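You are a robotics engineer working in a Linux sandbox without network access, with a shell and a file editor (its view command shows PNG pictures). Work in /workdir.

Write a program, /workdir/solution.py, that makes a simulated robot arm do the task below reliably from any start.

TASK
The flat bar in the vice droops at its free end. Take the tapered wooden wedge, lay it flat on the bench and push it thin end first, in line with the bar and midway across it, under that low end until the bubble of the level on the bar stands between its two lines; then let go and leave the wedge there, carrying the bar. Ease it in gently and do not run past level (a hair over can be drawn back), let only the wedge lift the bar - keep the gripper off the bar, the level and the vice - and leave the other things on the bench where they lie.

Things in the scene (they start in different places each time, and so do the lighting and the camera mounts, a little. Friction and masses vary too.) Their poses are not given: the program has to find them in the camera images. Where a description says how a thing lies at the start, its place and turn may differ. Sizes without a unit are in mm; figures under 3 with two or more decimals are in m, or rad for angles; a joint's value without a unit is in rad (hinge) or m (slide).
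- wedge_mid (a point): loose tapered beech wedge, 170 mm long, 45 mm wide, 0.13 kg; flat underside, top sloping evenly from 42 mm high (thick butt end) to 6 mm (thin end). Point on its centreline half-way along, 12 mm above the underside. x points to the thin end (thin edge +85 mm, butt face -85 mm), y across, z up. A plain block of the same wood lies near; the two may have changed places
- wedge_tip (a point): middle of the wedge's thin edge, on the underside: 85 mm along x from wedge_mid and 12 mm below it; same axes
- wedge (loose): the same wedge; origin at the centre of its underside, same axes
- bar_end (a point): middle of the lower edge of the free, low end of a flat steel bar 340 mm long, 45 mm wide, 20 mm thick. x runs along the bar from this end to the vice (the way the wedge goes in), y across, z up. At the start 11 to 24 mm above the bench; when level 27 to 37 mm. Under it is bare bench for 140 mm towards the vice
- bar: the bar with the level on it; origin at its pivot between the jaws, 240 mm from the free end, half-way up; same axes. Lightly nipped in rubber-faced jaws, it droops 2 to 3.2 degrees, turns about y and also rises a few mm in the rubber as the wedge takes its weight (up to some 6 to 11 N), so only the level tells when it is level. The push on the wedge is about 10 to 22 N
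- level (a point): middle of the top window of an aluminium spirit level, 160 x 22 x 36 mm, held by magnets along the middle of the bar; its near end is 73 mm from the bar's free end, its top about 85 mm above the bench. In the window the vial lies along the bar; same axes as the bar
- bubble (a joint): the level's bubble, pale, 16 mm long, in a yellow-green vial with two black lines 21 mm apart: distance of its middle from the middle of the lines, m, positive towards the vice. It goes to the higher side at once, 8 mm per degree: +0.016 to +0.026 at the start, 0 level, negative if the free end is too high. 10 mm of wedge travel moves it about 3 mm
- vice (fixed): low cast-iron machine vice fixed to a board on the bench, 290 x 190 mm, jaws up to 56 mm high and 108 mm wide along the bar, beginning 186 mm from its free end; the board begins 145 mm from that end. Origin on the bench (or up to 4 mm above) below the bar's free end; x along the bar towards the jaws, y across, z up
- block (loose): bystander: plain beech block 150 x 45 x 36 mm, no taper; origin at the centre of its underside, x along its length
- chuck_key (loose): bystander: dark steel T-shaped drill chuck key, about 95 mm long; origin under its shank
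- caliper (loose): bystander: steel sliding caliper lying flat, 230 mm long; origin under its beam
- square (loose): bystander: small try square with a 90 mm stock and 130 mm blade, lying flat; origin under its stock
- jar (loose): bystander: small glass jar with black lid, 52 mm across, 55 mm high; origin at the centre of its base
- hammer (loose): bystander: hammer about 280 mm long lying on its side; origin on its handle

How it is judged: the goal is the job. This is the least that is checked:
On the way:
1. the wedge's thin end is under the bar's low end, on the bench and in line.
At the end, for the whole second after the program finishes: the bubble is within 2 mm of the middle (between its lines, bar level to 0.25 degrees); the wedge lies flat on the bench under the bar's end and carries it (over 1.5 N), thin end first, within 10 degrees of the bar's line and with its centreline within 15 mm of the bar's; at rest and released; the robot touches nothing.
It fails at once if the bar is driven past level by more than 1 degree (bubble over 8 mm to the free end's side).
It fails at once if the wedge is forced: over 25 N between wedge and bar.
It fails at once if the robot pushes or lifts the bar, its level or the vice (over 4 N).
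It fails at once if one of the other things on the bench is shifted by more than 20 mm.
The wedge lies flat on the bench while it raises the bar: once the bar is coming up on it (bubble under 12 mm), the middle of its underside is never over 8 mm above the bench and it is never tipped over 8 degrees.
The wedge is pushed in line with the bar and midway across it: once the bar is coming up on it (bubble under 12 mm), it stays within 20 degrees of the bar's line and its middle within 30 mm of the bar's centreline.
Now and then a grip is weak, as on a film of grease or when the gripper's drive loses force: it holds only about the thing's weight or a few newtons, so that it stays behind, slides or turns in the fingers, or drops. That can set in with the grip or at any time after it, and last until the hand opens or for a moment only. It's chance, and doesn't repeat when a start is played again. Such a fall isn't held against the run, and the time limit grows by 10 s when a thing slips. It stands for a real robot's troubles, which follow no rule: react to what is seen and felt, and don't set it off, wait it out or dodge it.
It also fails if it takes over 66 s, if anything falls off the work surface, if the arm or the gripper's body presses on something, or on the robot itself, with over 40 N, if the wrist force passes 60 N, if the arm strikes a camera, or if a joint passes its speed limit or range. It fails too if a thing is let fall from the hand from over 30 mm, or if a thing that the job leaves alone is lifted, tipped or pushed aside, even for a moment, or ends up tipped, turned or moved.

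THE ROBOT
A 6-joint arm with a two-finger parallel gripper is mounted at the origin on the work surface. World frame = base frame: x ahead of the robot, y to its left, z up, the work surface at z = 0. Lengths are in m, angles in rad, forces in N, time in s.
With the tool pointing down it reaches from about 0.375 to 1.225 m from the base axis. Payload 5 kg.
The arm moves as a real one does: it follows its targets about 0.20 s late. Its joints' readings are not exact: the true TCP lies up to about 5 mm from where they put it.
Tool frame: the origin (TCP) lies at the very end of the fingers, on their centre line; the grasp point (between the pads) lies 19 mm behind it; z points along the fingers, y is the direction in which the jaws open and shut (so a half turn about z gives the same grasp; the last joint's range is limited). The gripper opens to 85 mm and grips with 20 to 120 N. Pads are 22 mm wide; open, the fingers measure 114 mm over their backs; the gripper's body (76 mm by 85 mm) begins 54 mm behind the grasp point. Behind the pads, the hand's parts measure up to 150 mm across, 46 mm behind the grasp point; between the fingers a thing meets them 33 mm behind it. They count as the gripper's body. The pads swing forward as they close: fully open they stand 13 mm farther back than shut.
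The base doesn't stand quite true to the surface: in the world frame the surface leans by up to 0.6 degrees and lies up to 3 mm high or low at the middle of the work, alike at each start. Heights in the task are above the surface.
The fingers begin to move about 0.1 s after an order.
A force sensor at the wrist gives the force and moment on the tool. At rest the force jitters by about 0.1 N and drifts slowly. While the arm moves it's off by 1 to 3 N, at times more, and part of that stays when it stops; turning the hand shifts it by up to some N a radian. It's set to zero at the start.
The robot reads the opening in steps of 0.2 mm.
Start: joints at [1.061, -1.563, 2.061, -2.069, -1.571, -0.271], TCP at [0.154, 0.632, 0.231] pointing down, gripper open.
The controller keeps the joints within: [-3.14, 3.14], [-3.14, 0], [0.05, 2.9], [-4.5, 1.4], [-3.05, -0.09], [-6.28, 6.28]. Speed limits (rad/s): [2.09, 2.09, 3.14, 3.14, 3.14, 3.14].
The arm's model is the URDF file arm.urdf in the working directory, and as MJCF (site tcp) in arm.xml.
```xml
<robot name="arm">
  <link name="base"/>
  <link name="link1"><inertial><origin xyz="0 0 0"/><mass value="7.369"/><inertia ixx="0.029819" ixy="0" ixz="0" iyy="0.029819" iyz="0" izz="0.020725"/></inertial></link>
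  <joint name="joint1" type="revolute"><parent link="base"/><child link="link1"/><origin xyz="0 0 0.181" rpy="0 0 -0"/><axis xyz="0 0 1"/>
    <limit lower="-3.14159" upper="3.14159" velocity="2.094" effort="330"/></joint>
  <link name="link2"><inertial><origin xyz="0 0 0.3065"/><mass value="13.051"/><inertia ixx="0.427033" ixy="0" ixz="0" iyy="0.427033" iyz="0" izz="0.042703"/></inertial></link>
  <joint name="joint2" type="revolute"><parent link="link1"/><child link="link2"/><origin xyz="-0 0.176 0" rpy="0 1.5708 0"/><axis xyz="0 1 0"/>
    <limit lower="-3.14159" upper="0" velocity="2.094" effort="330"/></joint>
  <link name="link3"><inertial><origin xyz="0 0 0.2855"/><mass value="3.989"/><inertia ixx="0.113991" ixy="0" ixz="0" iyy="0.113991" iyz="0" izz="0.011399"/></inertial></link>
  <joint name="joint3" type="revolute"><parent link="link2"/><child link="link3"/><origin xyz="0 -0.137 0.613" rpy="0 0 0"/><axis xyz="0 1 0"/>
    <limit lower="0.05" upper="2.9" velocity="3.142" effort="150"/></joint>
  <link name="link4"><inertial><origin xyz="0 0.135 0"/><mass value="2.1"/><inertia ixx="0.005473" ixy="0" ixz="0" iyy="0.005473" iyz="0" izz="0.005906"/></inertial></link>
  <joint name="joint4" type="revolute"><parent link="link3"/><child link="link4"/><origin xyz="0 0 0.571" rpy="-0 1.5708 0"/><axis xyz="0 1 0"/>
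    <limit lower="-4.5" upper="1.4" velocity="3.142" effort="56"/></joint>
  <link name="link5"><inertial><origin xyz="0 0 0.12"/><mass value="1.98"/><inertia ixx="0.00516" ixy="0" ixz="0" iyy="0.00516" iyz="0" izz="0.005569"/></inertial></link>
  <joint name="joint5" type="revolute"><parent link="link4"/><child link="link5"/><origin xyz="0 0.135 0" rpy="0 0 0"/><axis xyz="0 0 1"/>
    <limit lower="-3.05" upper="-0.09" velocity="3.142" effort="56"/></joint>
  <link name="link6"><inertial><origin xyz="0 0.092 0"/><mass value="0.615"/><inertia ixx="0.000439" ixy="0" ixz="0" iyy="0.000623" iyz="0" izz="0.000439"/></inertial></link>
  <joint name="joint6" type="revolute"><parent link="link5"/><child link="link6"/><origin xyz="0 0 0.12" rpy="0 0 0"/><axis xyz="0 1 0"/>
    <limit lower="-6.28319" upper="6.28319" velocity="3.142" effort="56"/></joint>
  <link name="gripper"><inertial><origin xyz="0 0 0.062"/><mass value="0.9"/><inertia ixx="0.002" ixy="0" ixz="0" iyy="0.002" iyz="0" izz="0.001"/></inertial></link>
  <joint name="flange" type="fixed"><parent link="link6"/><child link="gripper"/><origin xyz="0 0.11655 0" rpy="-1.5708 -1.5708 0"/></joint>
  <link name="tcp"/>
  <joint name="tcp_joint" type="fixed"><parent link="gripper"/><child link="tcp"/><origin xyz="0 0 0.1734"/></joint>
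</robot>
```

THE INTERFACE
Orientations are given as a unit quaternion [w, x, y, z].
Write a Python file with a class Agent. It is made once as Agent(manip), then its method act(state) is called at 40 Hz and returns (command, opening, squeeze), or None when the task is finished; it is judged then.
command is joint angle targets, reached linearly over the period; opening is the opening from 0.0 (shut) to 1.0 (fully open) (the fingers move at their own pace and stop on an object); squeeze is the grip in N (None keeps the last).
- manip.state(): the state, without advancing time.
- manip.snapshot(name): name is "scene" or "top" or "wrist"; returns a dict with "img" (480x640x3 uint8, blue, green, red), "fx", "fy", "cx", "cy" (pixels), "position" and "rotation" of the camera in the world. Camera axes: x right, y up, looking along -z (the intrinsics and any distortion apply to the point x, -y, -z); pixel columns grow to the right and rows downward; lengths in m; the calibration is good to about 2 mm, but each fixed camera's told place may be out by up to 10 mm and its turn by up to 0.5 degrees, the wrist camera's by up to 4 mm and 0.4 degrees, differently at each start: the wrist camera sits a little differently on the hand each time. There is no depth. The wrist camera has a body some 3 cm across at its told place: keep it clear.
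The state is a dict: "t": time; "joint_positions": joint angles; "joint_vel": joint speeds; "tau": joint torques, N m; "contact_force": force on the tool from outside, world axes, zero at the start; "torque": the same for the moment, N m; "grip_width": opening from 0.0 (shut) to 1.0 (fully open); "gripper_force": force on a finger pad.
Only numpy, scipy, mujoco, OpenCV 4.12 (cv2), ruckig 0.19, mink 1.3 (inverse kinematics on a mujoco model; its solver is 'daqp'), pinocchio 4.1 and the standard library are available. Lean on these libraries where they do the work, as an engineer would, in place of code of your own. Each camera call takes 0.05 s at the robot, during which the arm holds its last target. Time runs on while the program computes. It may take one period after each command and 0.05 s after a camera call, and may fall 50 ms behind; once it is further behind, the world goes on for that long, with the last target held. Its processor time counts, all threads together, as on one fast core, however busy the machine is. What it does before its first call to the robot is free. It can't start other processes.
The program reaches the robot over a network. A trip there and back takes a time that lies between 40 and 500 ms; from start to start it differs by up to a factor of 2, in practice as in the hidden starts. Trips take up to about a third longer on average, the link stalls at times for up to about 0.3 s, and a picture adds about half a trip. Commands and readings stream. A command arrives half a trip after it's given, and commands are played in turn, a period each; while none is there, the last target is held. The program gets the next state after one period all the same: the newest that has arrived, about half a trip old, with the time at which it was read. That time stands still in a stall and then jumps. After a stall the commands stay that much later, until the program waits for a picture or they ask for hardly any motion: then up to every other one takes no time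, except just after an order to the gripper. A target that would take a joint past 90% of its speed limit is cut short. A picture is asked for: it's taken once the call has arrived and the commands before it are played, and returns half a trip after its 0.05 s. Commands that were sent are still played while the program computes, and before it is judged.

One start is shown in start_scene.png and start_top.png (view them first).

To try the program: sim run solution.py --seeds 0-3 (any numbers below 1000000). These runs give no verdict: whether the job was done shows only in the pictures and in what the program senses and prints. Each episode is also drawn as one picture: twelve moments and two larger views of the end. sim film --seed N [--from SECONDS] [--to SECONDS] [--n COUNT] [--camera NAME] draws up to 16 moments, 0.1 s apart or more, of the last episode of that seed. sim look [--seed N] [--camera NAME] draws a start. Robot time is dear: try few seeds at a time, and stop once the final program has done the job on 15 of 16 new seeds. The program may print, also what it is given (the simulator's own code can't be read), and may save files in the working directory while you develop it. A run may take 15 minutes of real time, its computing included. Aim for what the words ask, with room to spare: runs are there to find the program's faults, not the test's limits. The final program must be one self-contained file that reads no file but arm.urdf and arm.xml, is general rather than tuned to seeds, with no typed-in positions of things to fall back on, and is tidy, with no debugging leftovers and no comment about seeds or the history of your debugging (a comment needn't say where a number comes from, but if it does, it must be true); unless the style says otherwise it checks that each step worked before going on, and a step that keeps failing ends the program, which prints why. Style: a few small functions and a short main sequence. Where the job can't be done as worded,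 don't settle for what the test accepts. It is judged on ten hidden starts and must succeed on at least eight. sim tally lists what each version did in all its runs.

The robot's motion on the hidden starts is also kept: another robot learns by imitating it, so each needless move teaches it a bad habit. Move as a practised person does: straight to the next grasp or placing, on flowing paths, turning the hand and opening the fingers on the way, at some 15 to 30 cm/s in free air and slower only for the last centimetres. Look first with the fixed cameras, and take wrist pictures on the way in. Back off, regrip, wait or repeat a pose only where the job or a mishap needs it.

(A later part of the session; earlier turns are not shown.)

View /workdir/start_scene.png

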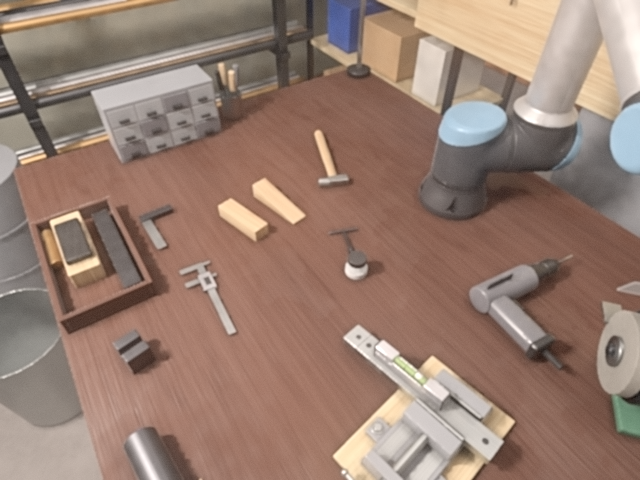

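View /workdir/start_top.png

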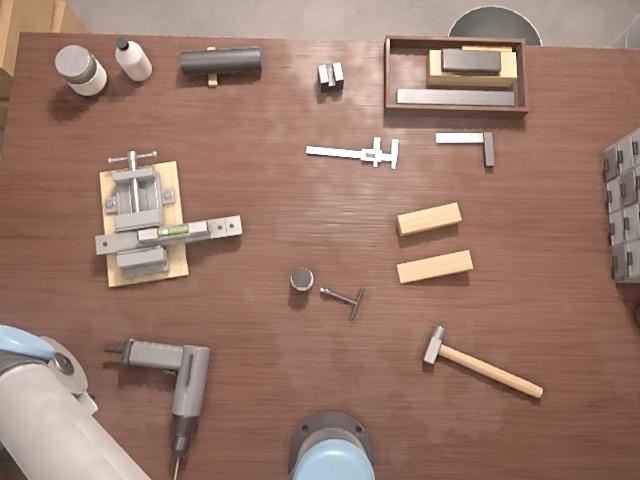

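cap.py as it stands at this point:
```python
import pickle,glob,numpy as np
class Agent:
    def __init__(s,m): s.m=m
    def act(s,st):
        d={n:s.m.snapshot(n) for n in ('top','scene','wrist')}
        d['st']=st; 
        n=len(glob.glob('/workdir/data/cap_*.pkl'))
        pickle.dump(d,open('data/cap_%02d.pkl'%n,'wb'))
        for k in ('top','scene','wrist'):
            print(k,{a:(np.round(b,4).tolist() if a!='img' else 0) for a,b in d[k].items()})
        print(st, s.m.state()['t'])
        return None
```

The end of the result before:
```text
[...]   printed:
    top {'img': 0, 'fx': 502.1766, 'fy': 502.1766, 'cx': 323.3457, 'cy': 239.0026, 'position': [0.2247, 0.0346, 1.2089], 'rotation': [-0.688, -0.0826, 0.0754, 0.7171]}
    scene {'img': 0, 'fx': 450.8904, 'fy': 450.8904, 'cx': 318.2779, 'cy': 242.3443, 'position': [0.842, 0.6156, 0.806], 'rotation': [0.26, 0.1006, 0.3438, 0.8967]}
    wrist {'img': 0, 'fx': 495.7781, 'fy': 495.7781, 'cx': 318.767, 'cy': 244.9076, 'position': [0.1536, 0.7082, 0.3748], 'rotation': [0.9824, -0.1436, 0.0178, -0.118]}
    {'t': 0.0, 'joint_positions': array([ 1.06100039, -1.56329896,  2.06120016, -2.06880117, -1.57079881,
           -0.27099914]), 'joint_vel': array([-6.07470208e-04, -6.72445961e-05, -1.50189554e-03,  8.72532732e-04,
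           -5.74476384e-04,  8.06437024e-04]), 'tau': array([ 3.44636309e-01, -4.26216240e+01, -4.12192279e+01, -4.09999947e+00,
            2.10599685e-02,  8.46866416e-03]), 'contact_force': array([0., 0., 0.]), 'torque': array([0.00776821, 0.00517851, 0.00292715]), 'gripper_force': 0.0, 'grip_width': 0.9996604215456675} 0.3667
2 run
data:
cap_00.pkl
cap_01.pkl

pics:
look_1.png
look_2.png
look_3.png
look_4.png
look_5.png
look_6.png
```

```bash
cd /workdir; sed -i '/print/d; /for k in/d' cap.py; sim run cap.py --seeds 2-11 | grep -c ran; cat > g.py <<'E'
import pickle,numpy as np,mujoco,cv2,glob
from scipy.spatial.transform import Rotation as R
np.set_printoptions(precision=4,suppress=True)
m=mujoco.MjModel.from_xml_path('arm.xml');d=mujoco.MjData(m)
c=pickle.load(open('data/cap_00.pkl','rb'))
d.qpos[:]=c['st']['joint_positions'];mujoco.mj_kinematics(m,d)
p=d.site_xpos[0];Rt=d.site_xmat[0].reshape(3,3);print(p,Rt)
w=c['wrist'];Rc=R.from_quat(w['rotation'],scalar_first=True).as_matrix()
print(Rt.T@(w['position']-p),Rt.T@Rc)
for cam in('top','scene'):
  ims=[pickle.load(open(f,'rb'))[cam]['img'] for f in sorted(glob.glob('data/cap_*'))]
  cv2.imwrite(f'pics/m_{cam}.png',np.vstack([np.hstack(ims[i:i+3]) for i in range(0,12,3)]))
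E
python g.py
```

View /workdir/pics/m_top.png

View /workdir/pics/m_scene.png

```text
10
[0.1538 0.6316 0.2313] [[ 0.2365  0.9716  0.0001]
 [ 0.9716 -0.2365  0.0001]
 [ 0.0001  0.     -1.    ]]
[ 0.0744 -0.0182 -0.1434] [[-0.0005  0.9581  0.2864]
 [ 1.      0.0001  0.0012]
 [ 0.0011  0.2864 -0.9581]]
```

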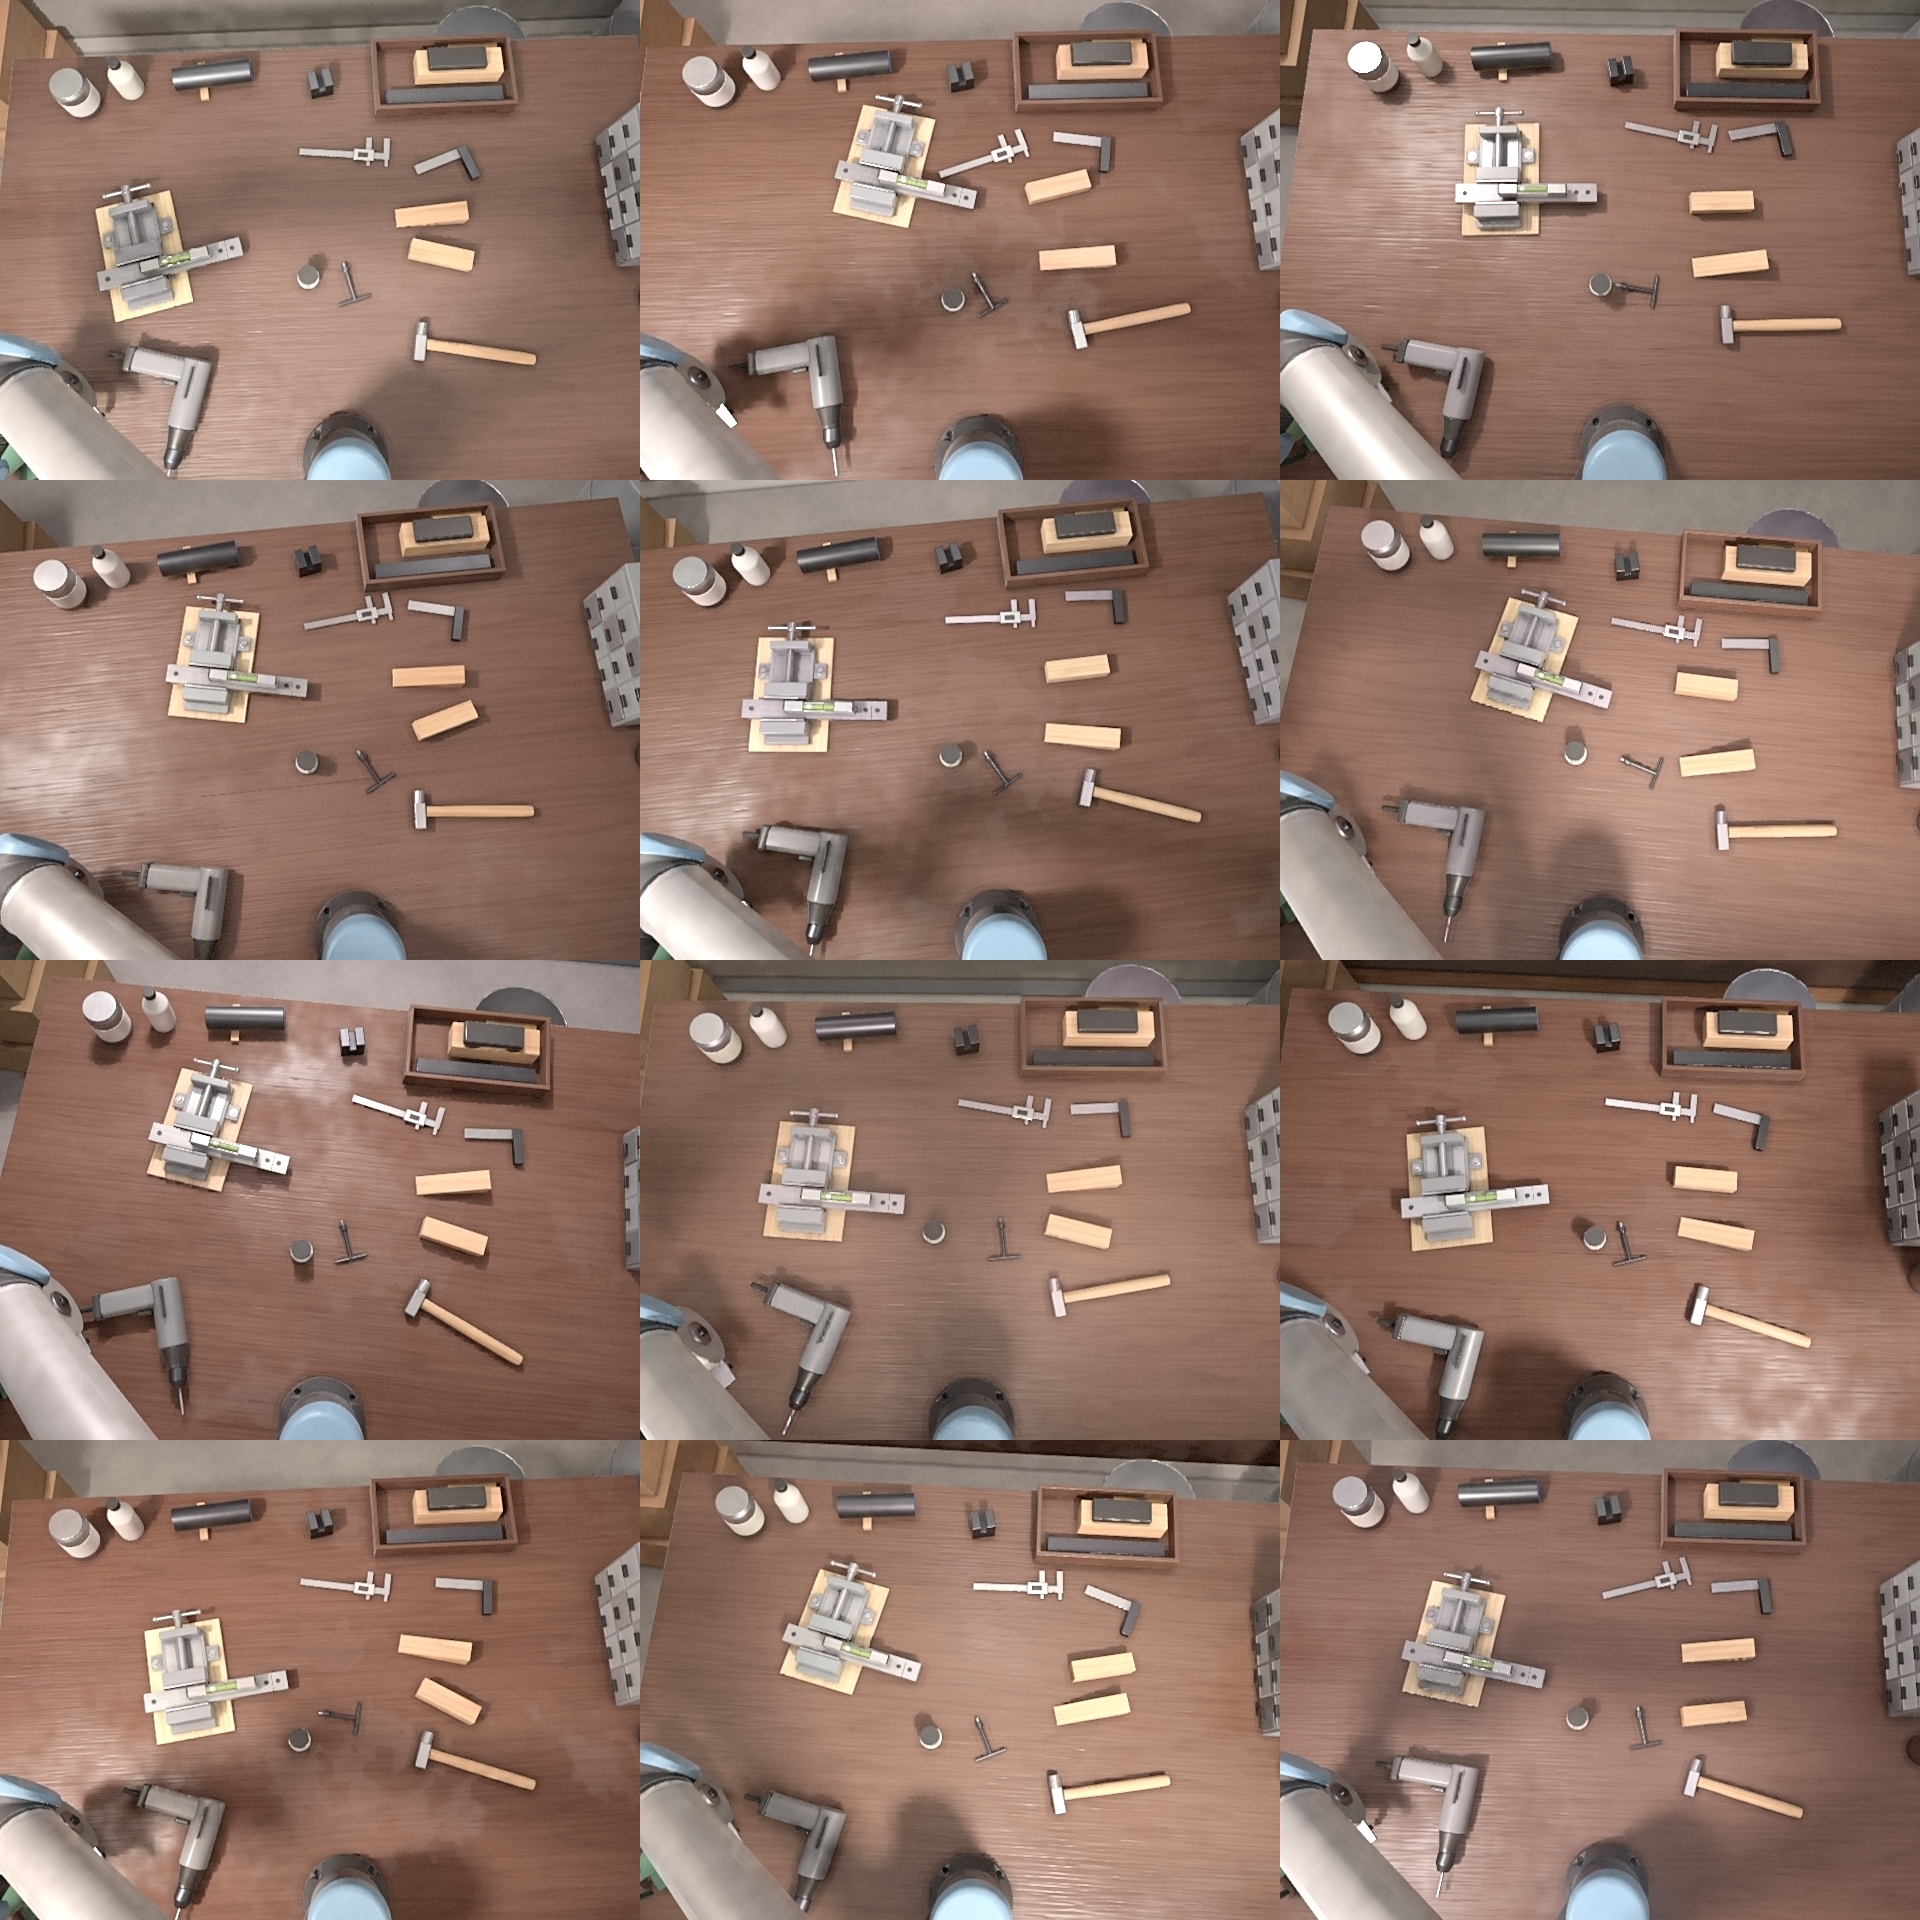

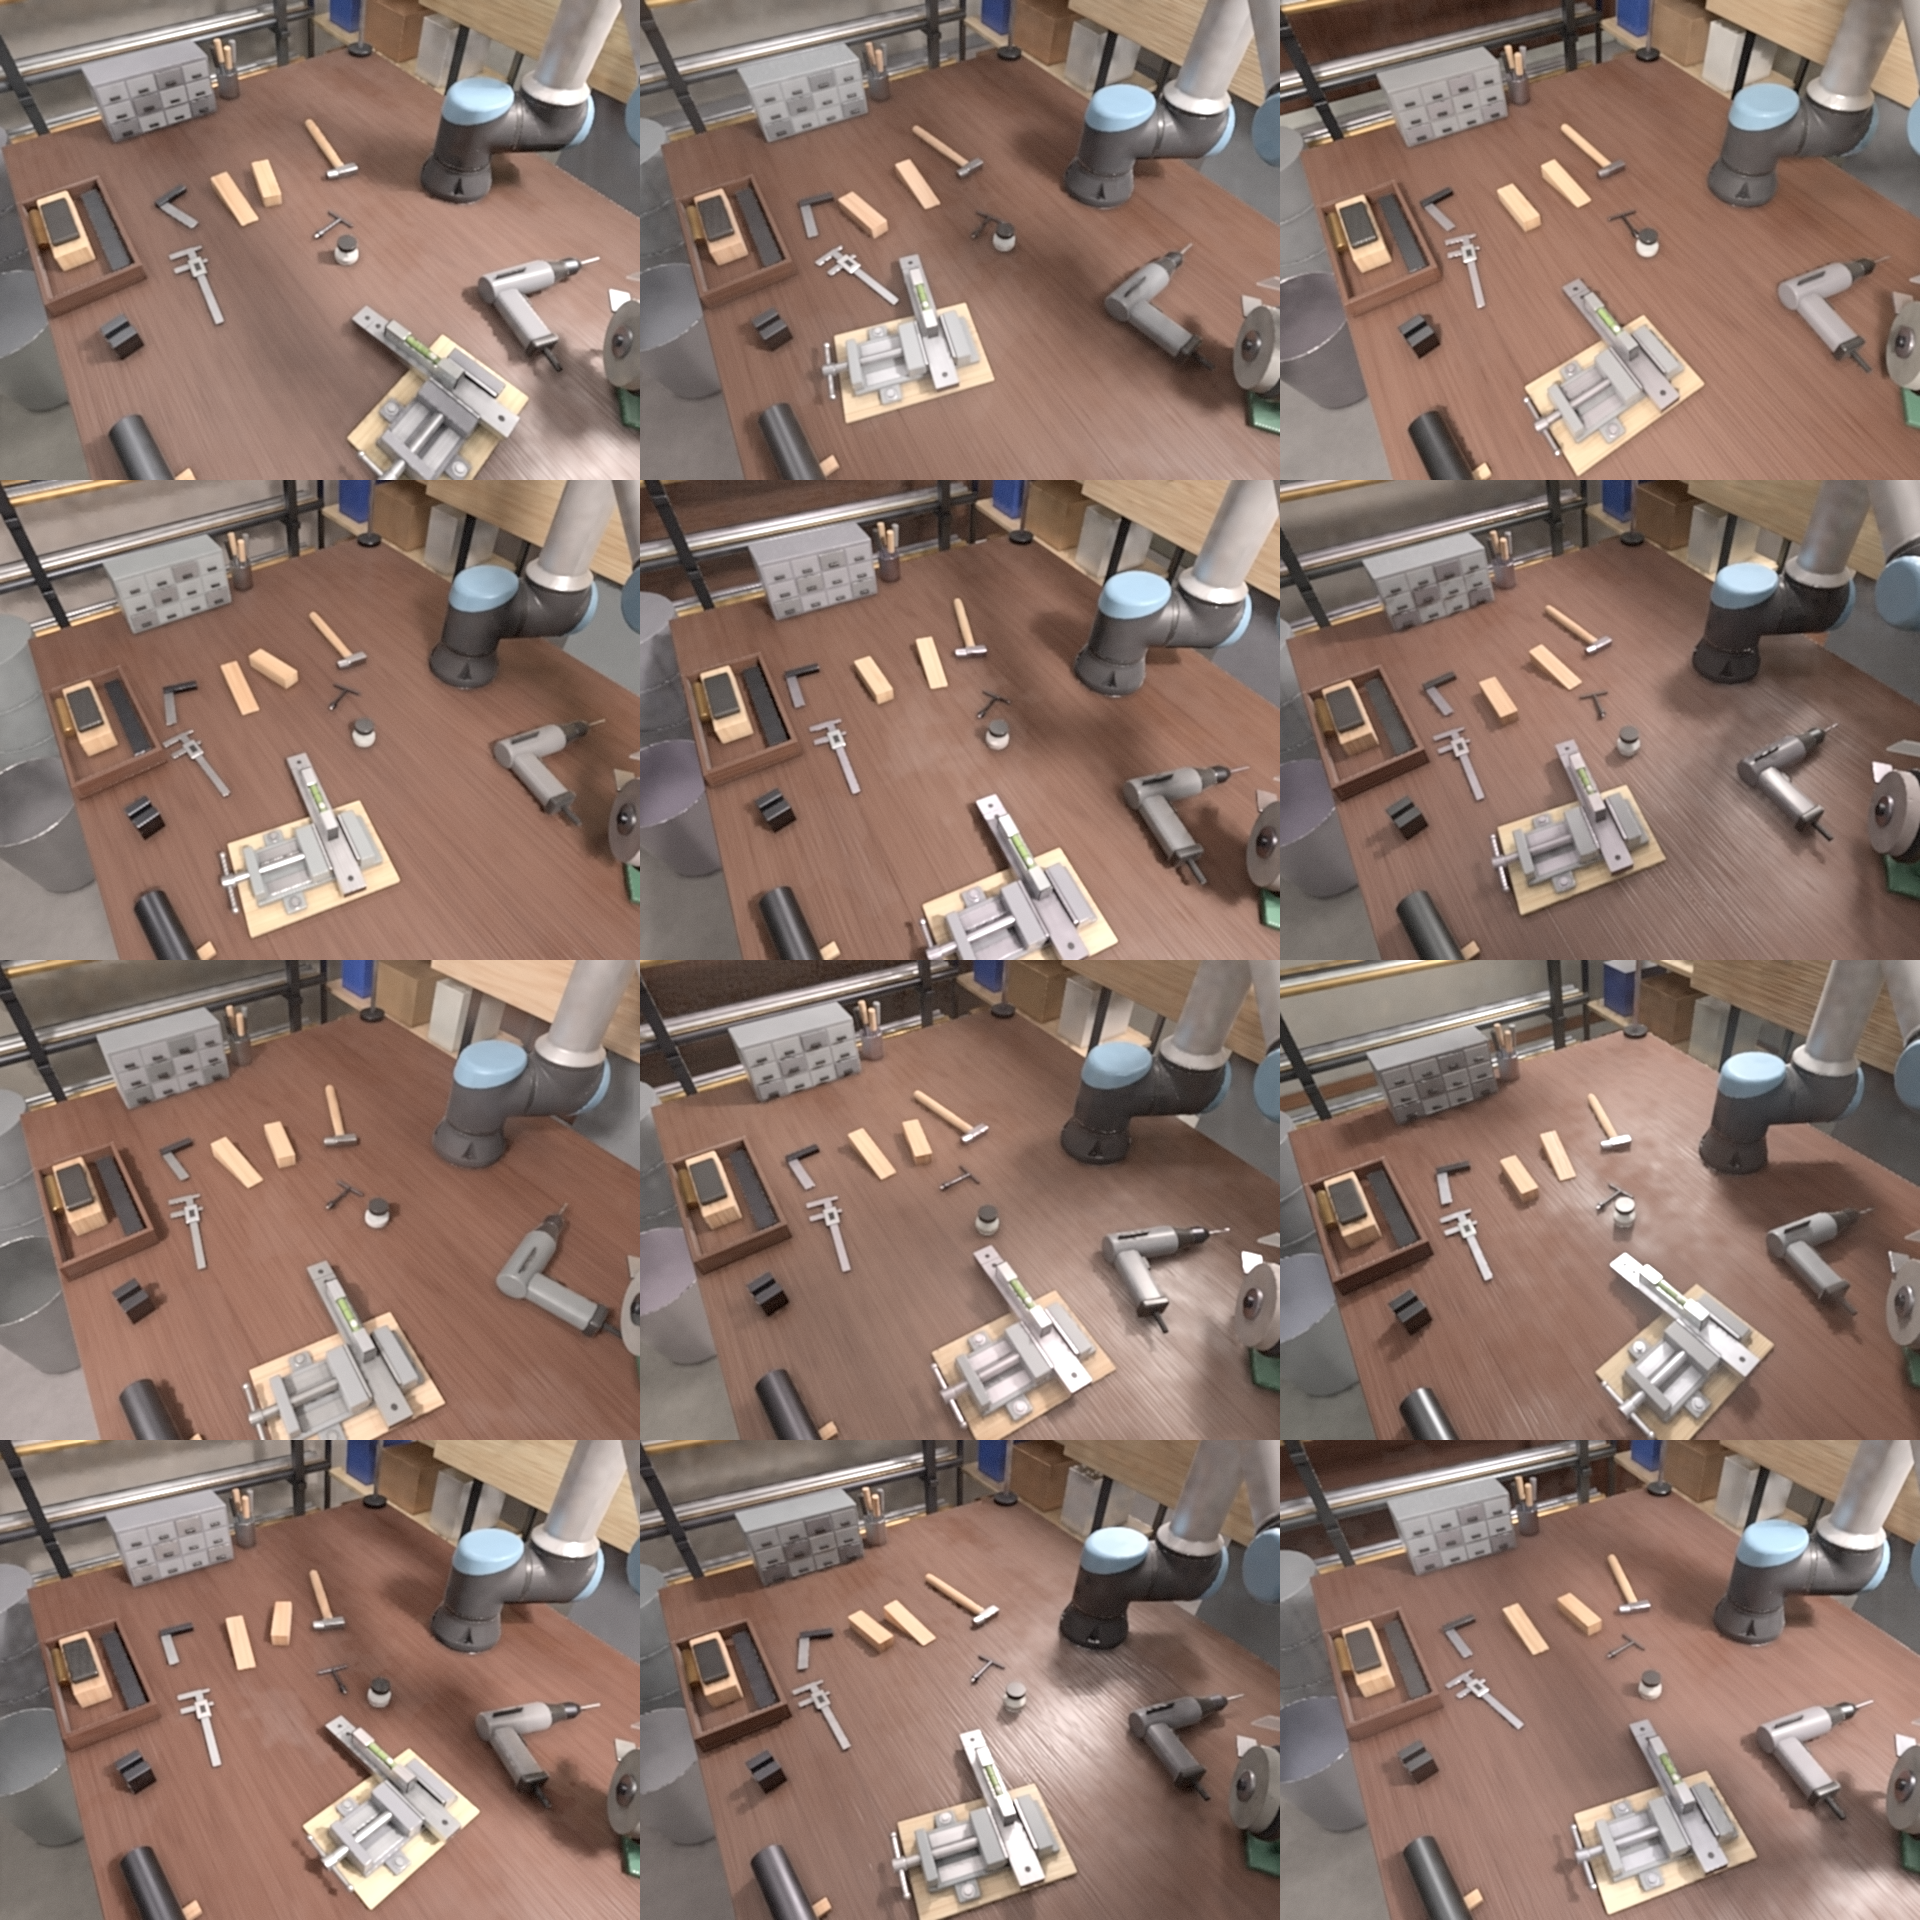

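```bash
cd /workdir; cat > z.py <<'E'
import pickle,numpy as np,cv2,glob
for cam in('top','scene'):
  out=[]
  for f in sorted(glob.glob('data/cap_*')):
    im=pickle.load(open(f,'rb'))[cam]['img']
    g=im.astype(float); s=np.minimum(g[...,1]-g[...,0],2*(g[...,1]-g[...,2])+10)
    s[:,560:]=0; s[:100]=0;s[:,:60]=0
    s=cv2.GaussianBlur(s,(0,0),3); y,x=np.unravel_index(s.argmax(),s.shape)
    out.append(cv2.resize(im[y-30:y+30,x-40:x+40],None,fx=7,fy=7,interpolation=cv2.INTER_NEAREST))
  cv2.imwrite(f'pics/z_{cam}.png',np.vstack([np.hstack(out[i:i+3]) for i in range(0,12,3)]))
E
python z.py
```

View /workdir/pics/z_top.png

View /workdir/pics/z_scene.png

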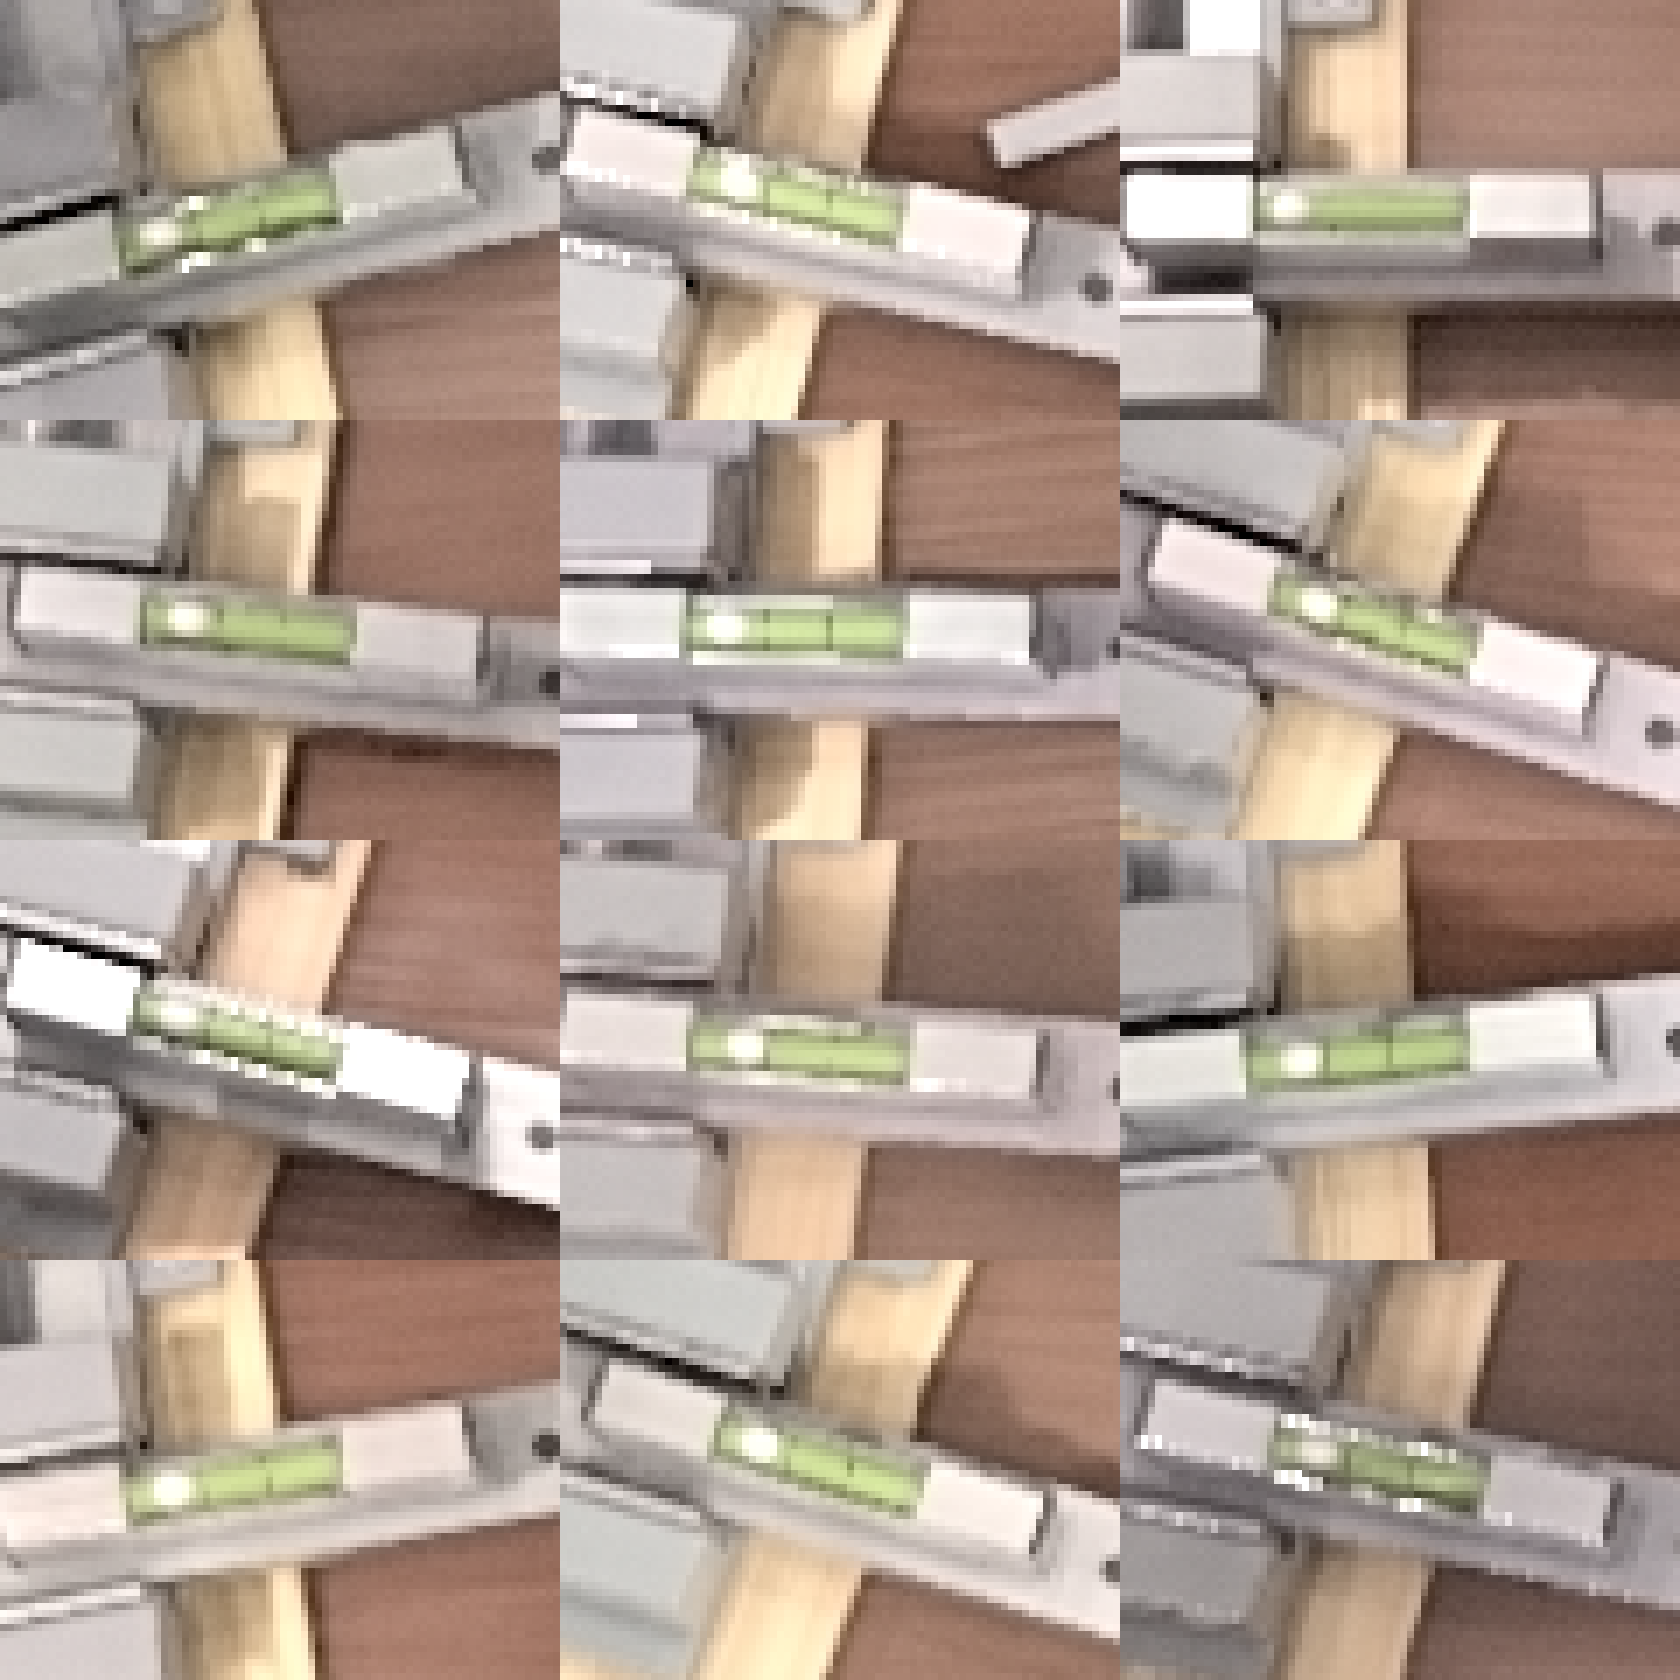

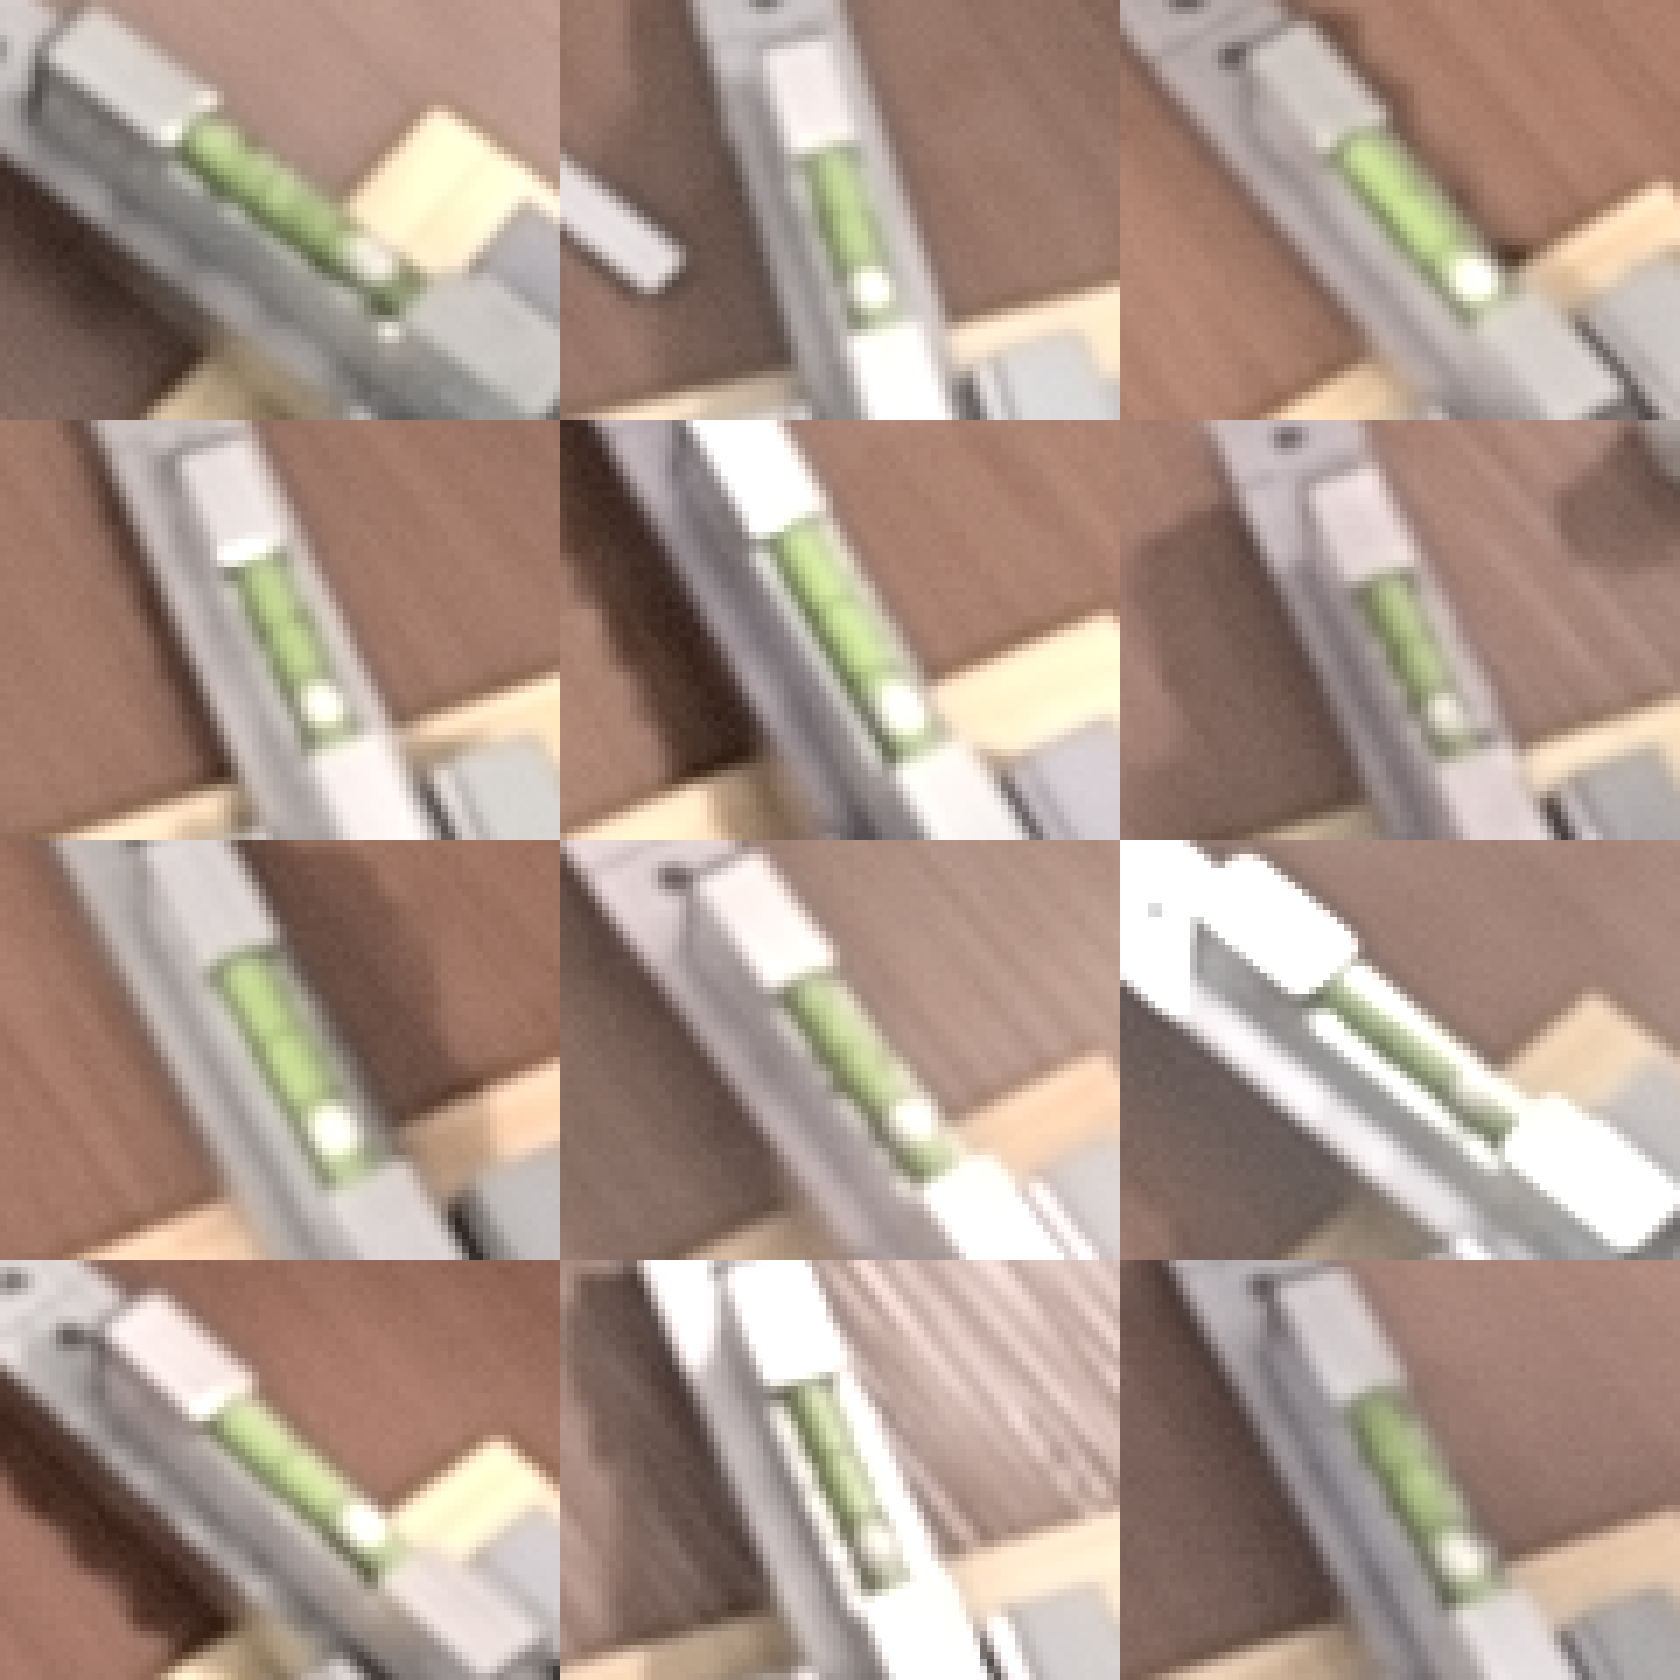

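```bash
cd /workdir; mkdir -p looks; time (for s in $(seq 100 147); do f=$(sim look --seed $s --camera top | awk '{print $2}'); mv $f looks/top_$s.png; done); python -c "
import cv2,glob,numpy as np
fs=sorted(glob.glob('looks/top_*'))
ims=[]
for f in fs:
  im=cv2.imread(f)[110:350,170:510].copy(); cv2.putText(im,f[10:13],(5,230),0,0.5,(255,255,255)); ims.append(im)
cv2.imwrite('pics/m.png',np.vstack([np.hstack(ims[i:i+6]) for i in range(0,48,6)]))"
```

View /workdir/pics/m.png

```text

real	1m24.699s
user	0m1.332s
sys	0m0.379s
```

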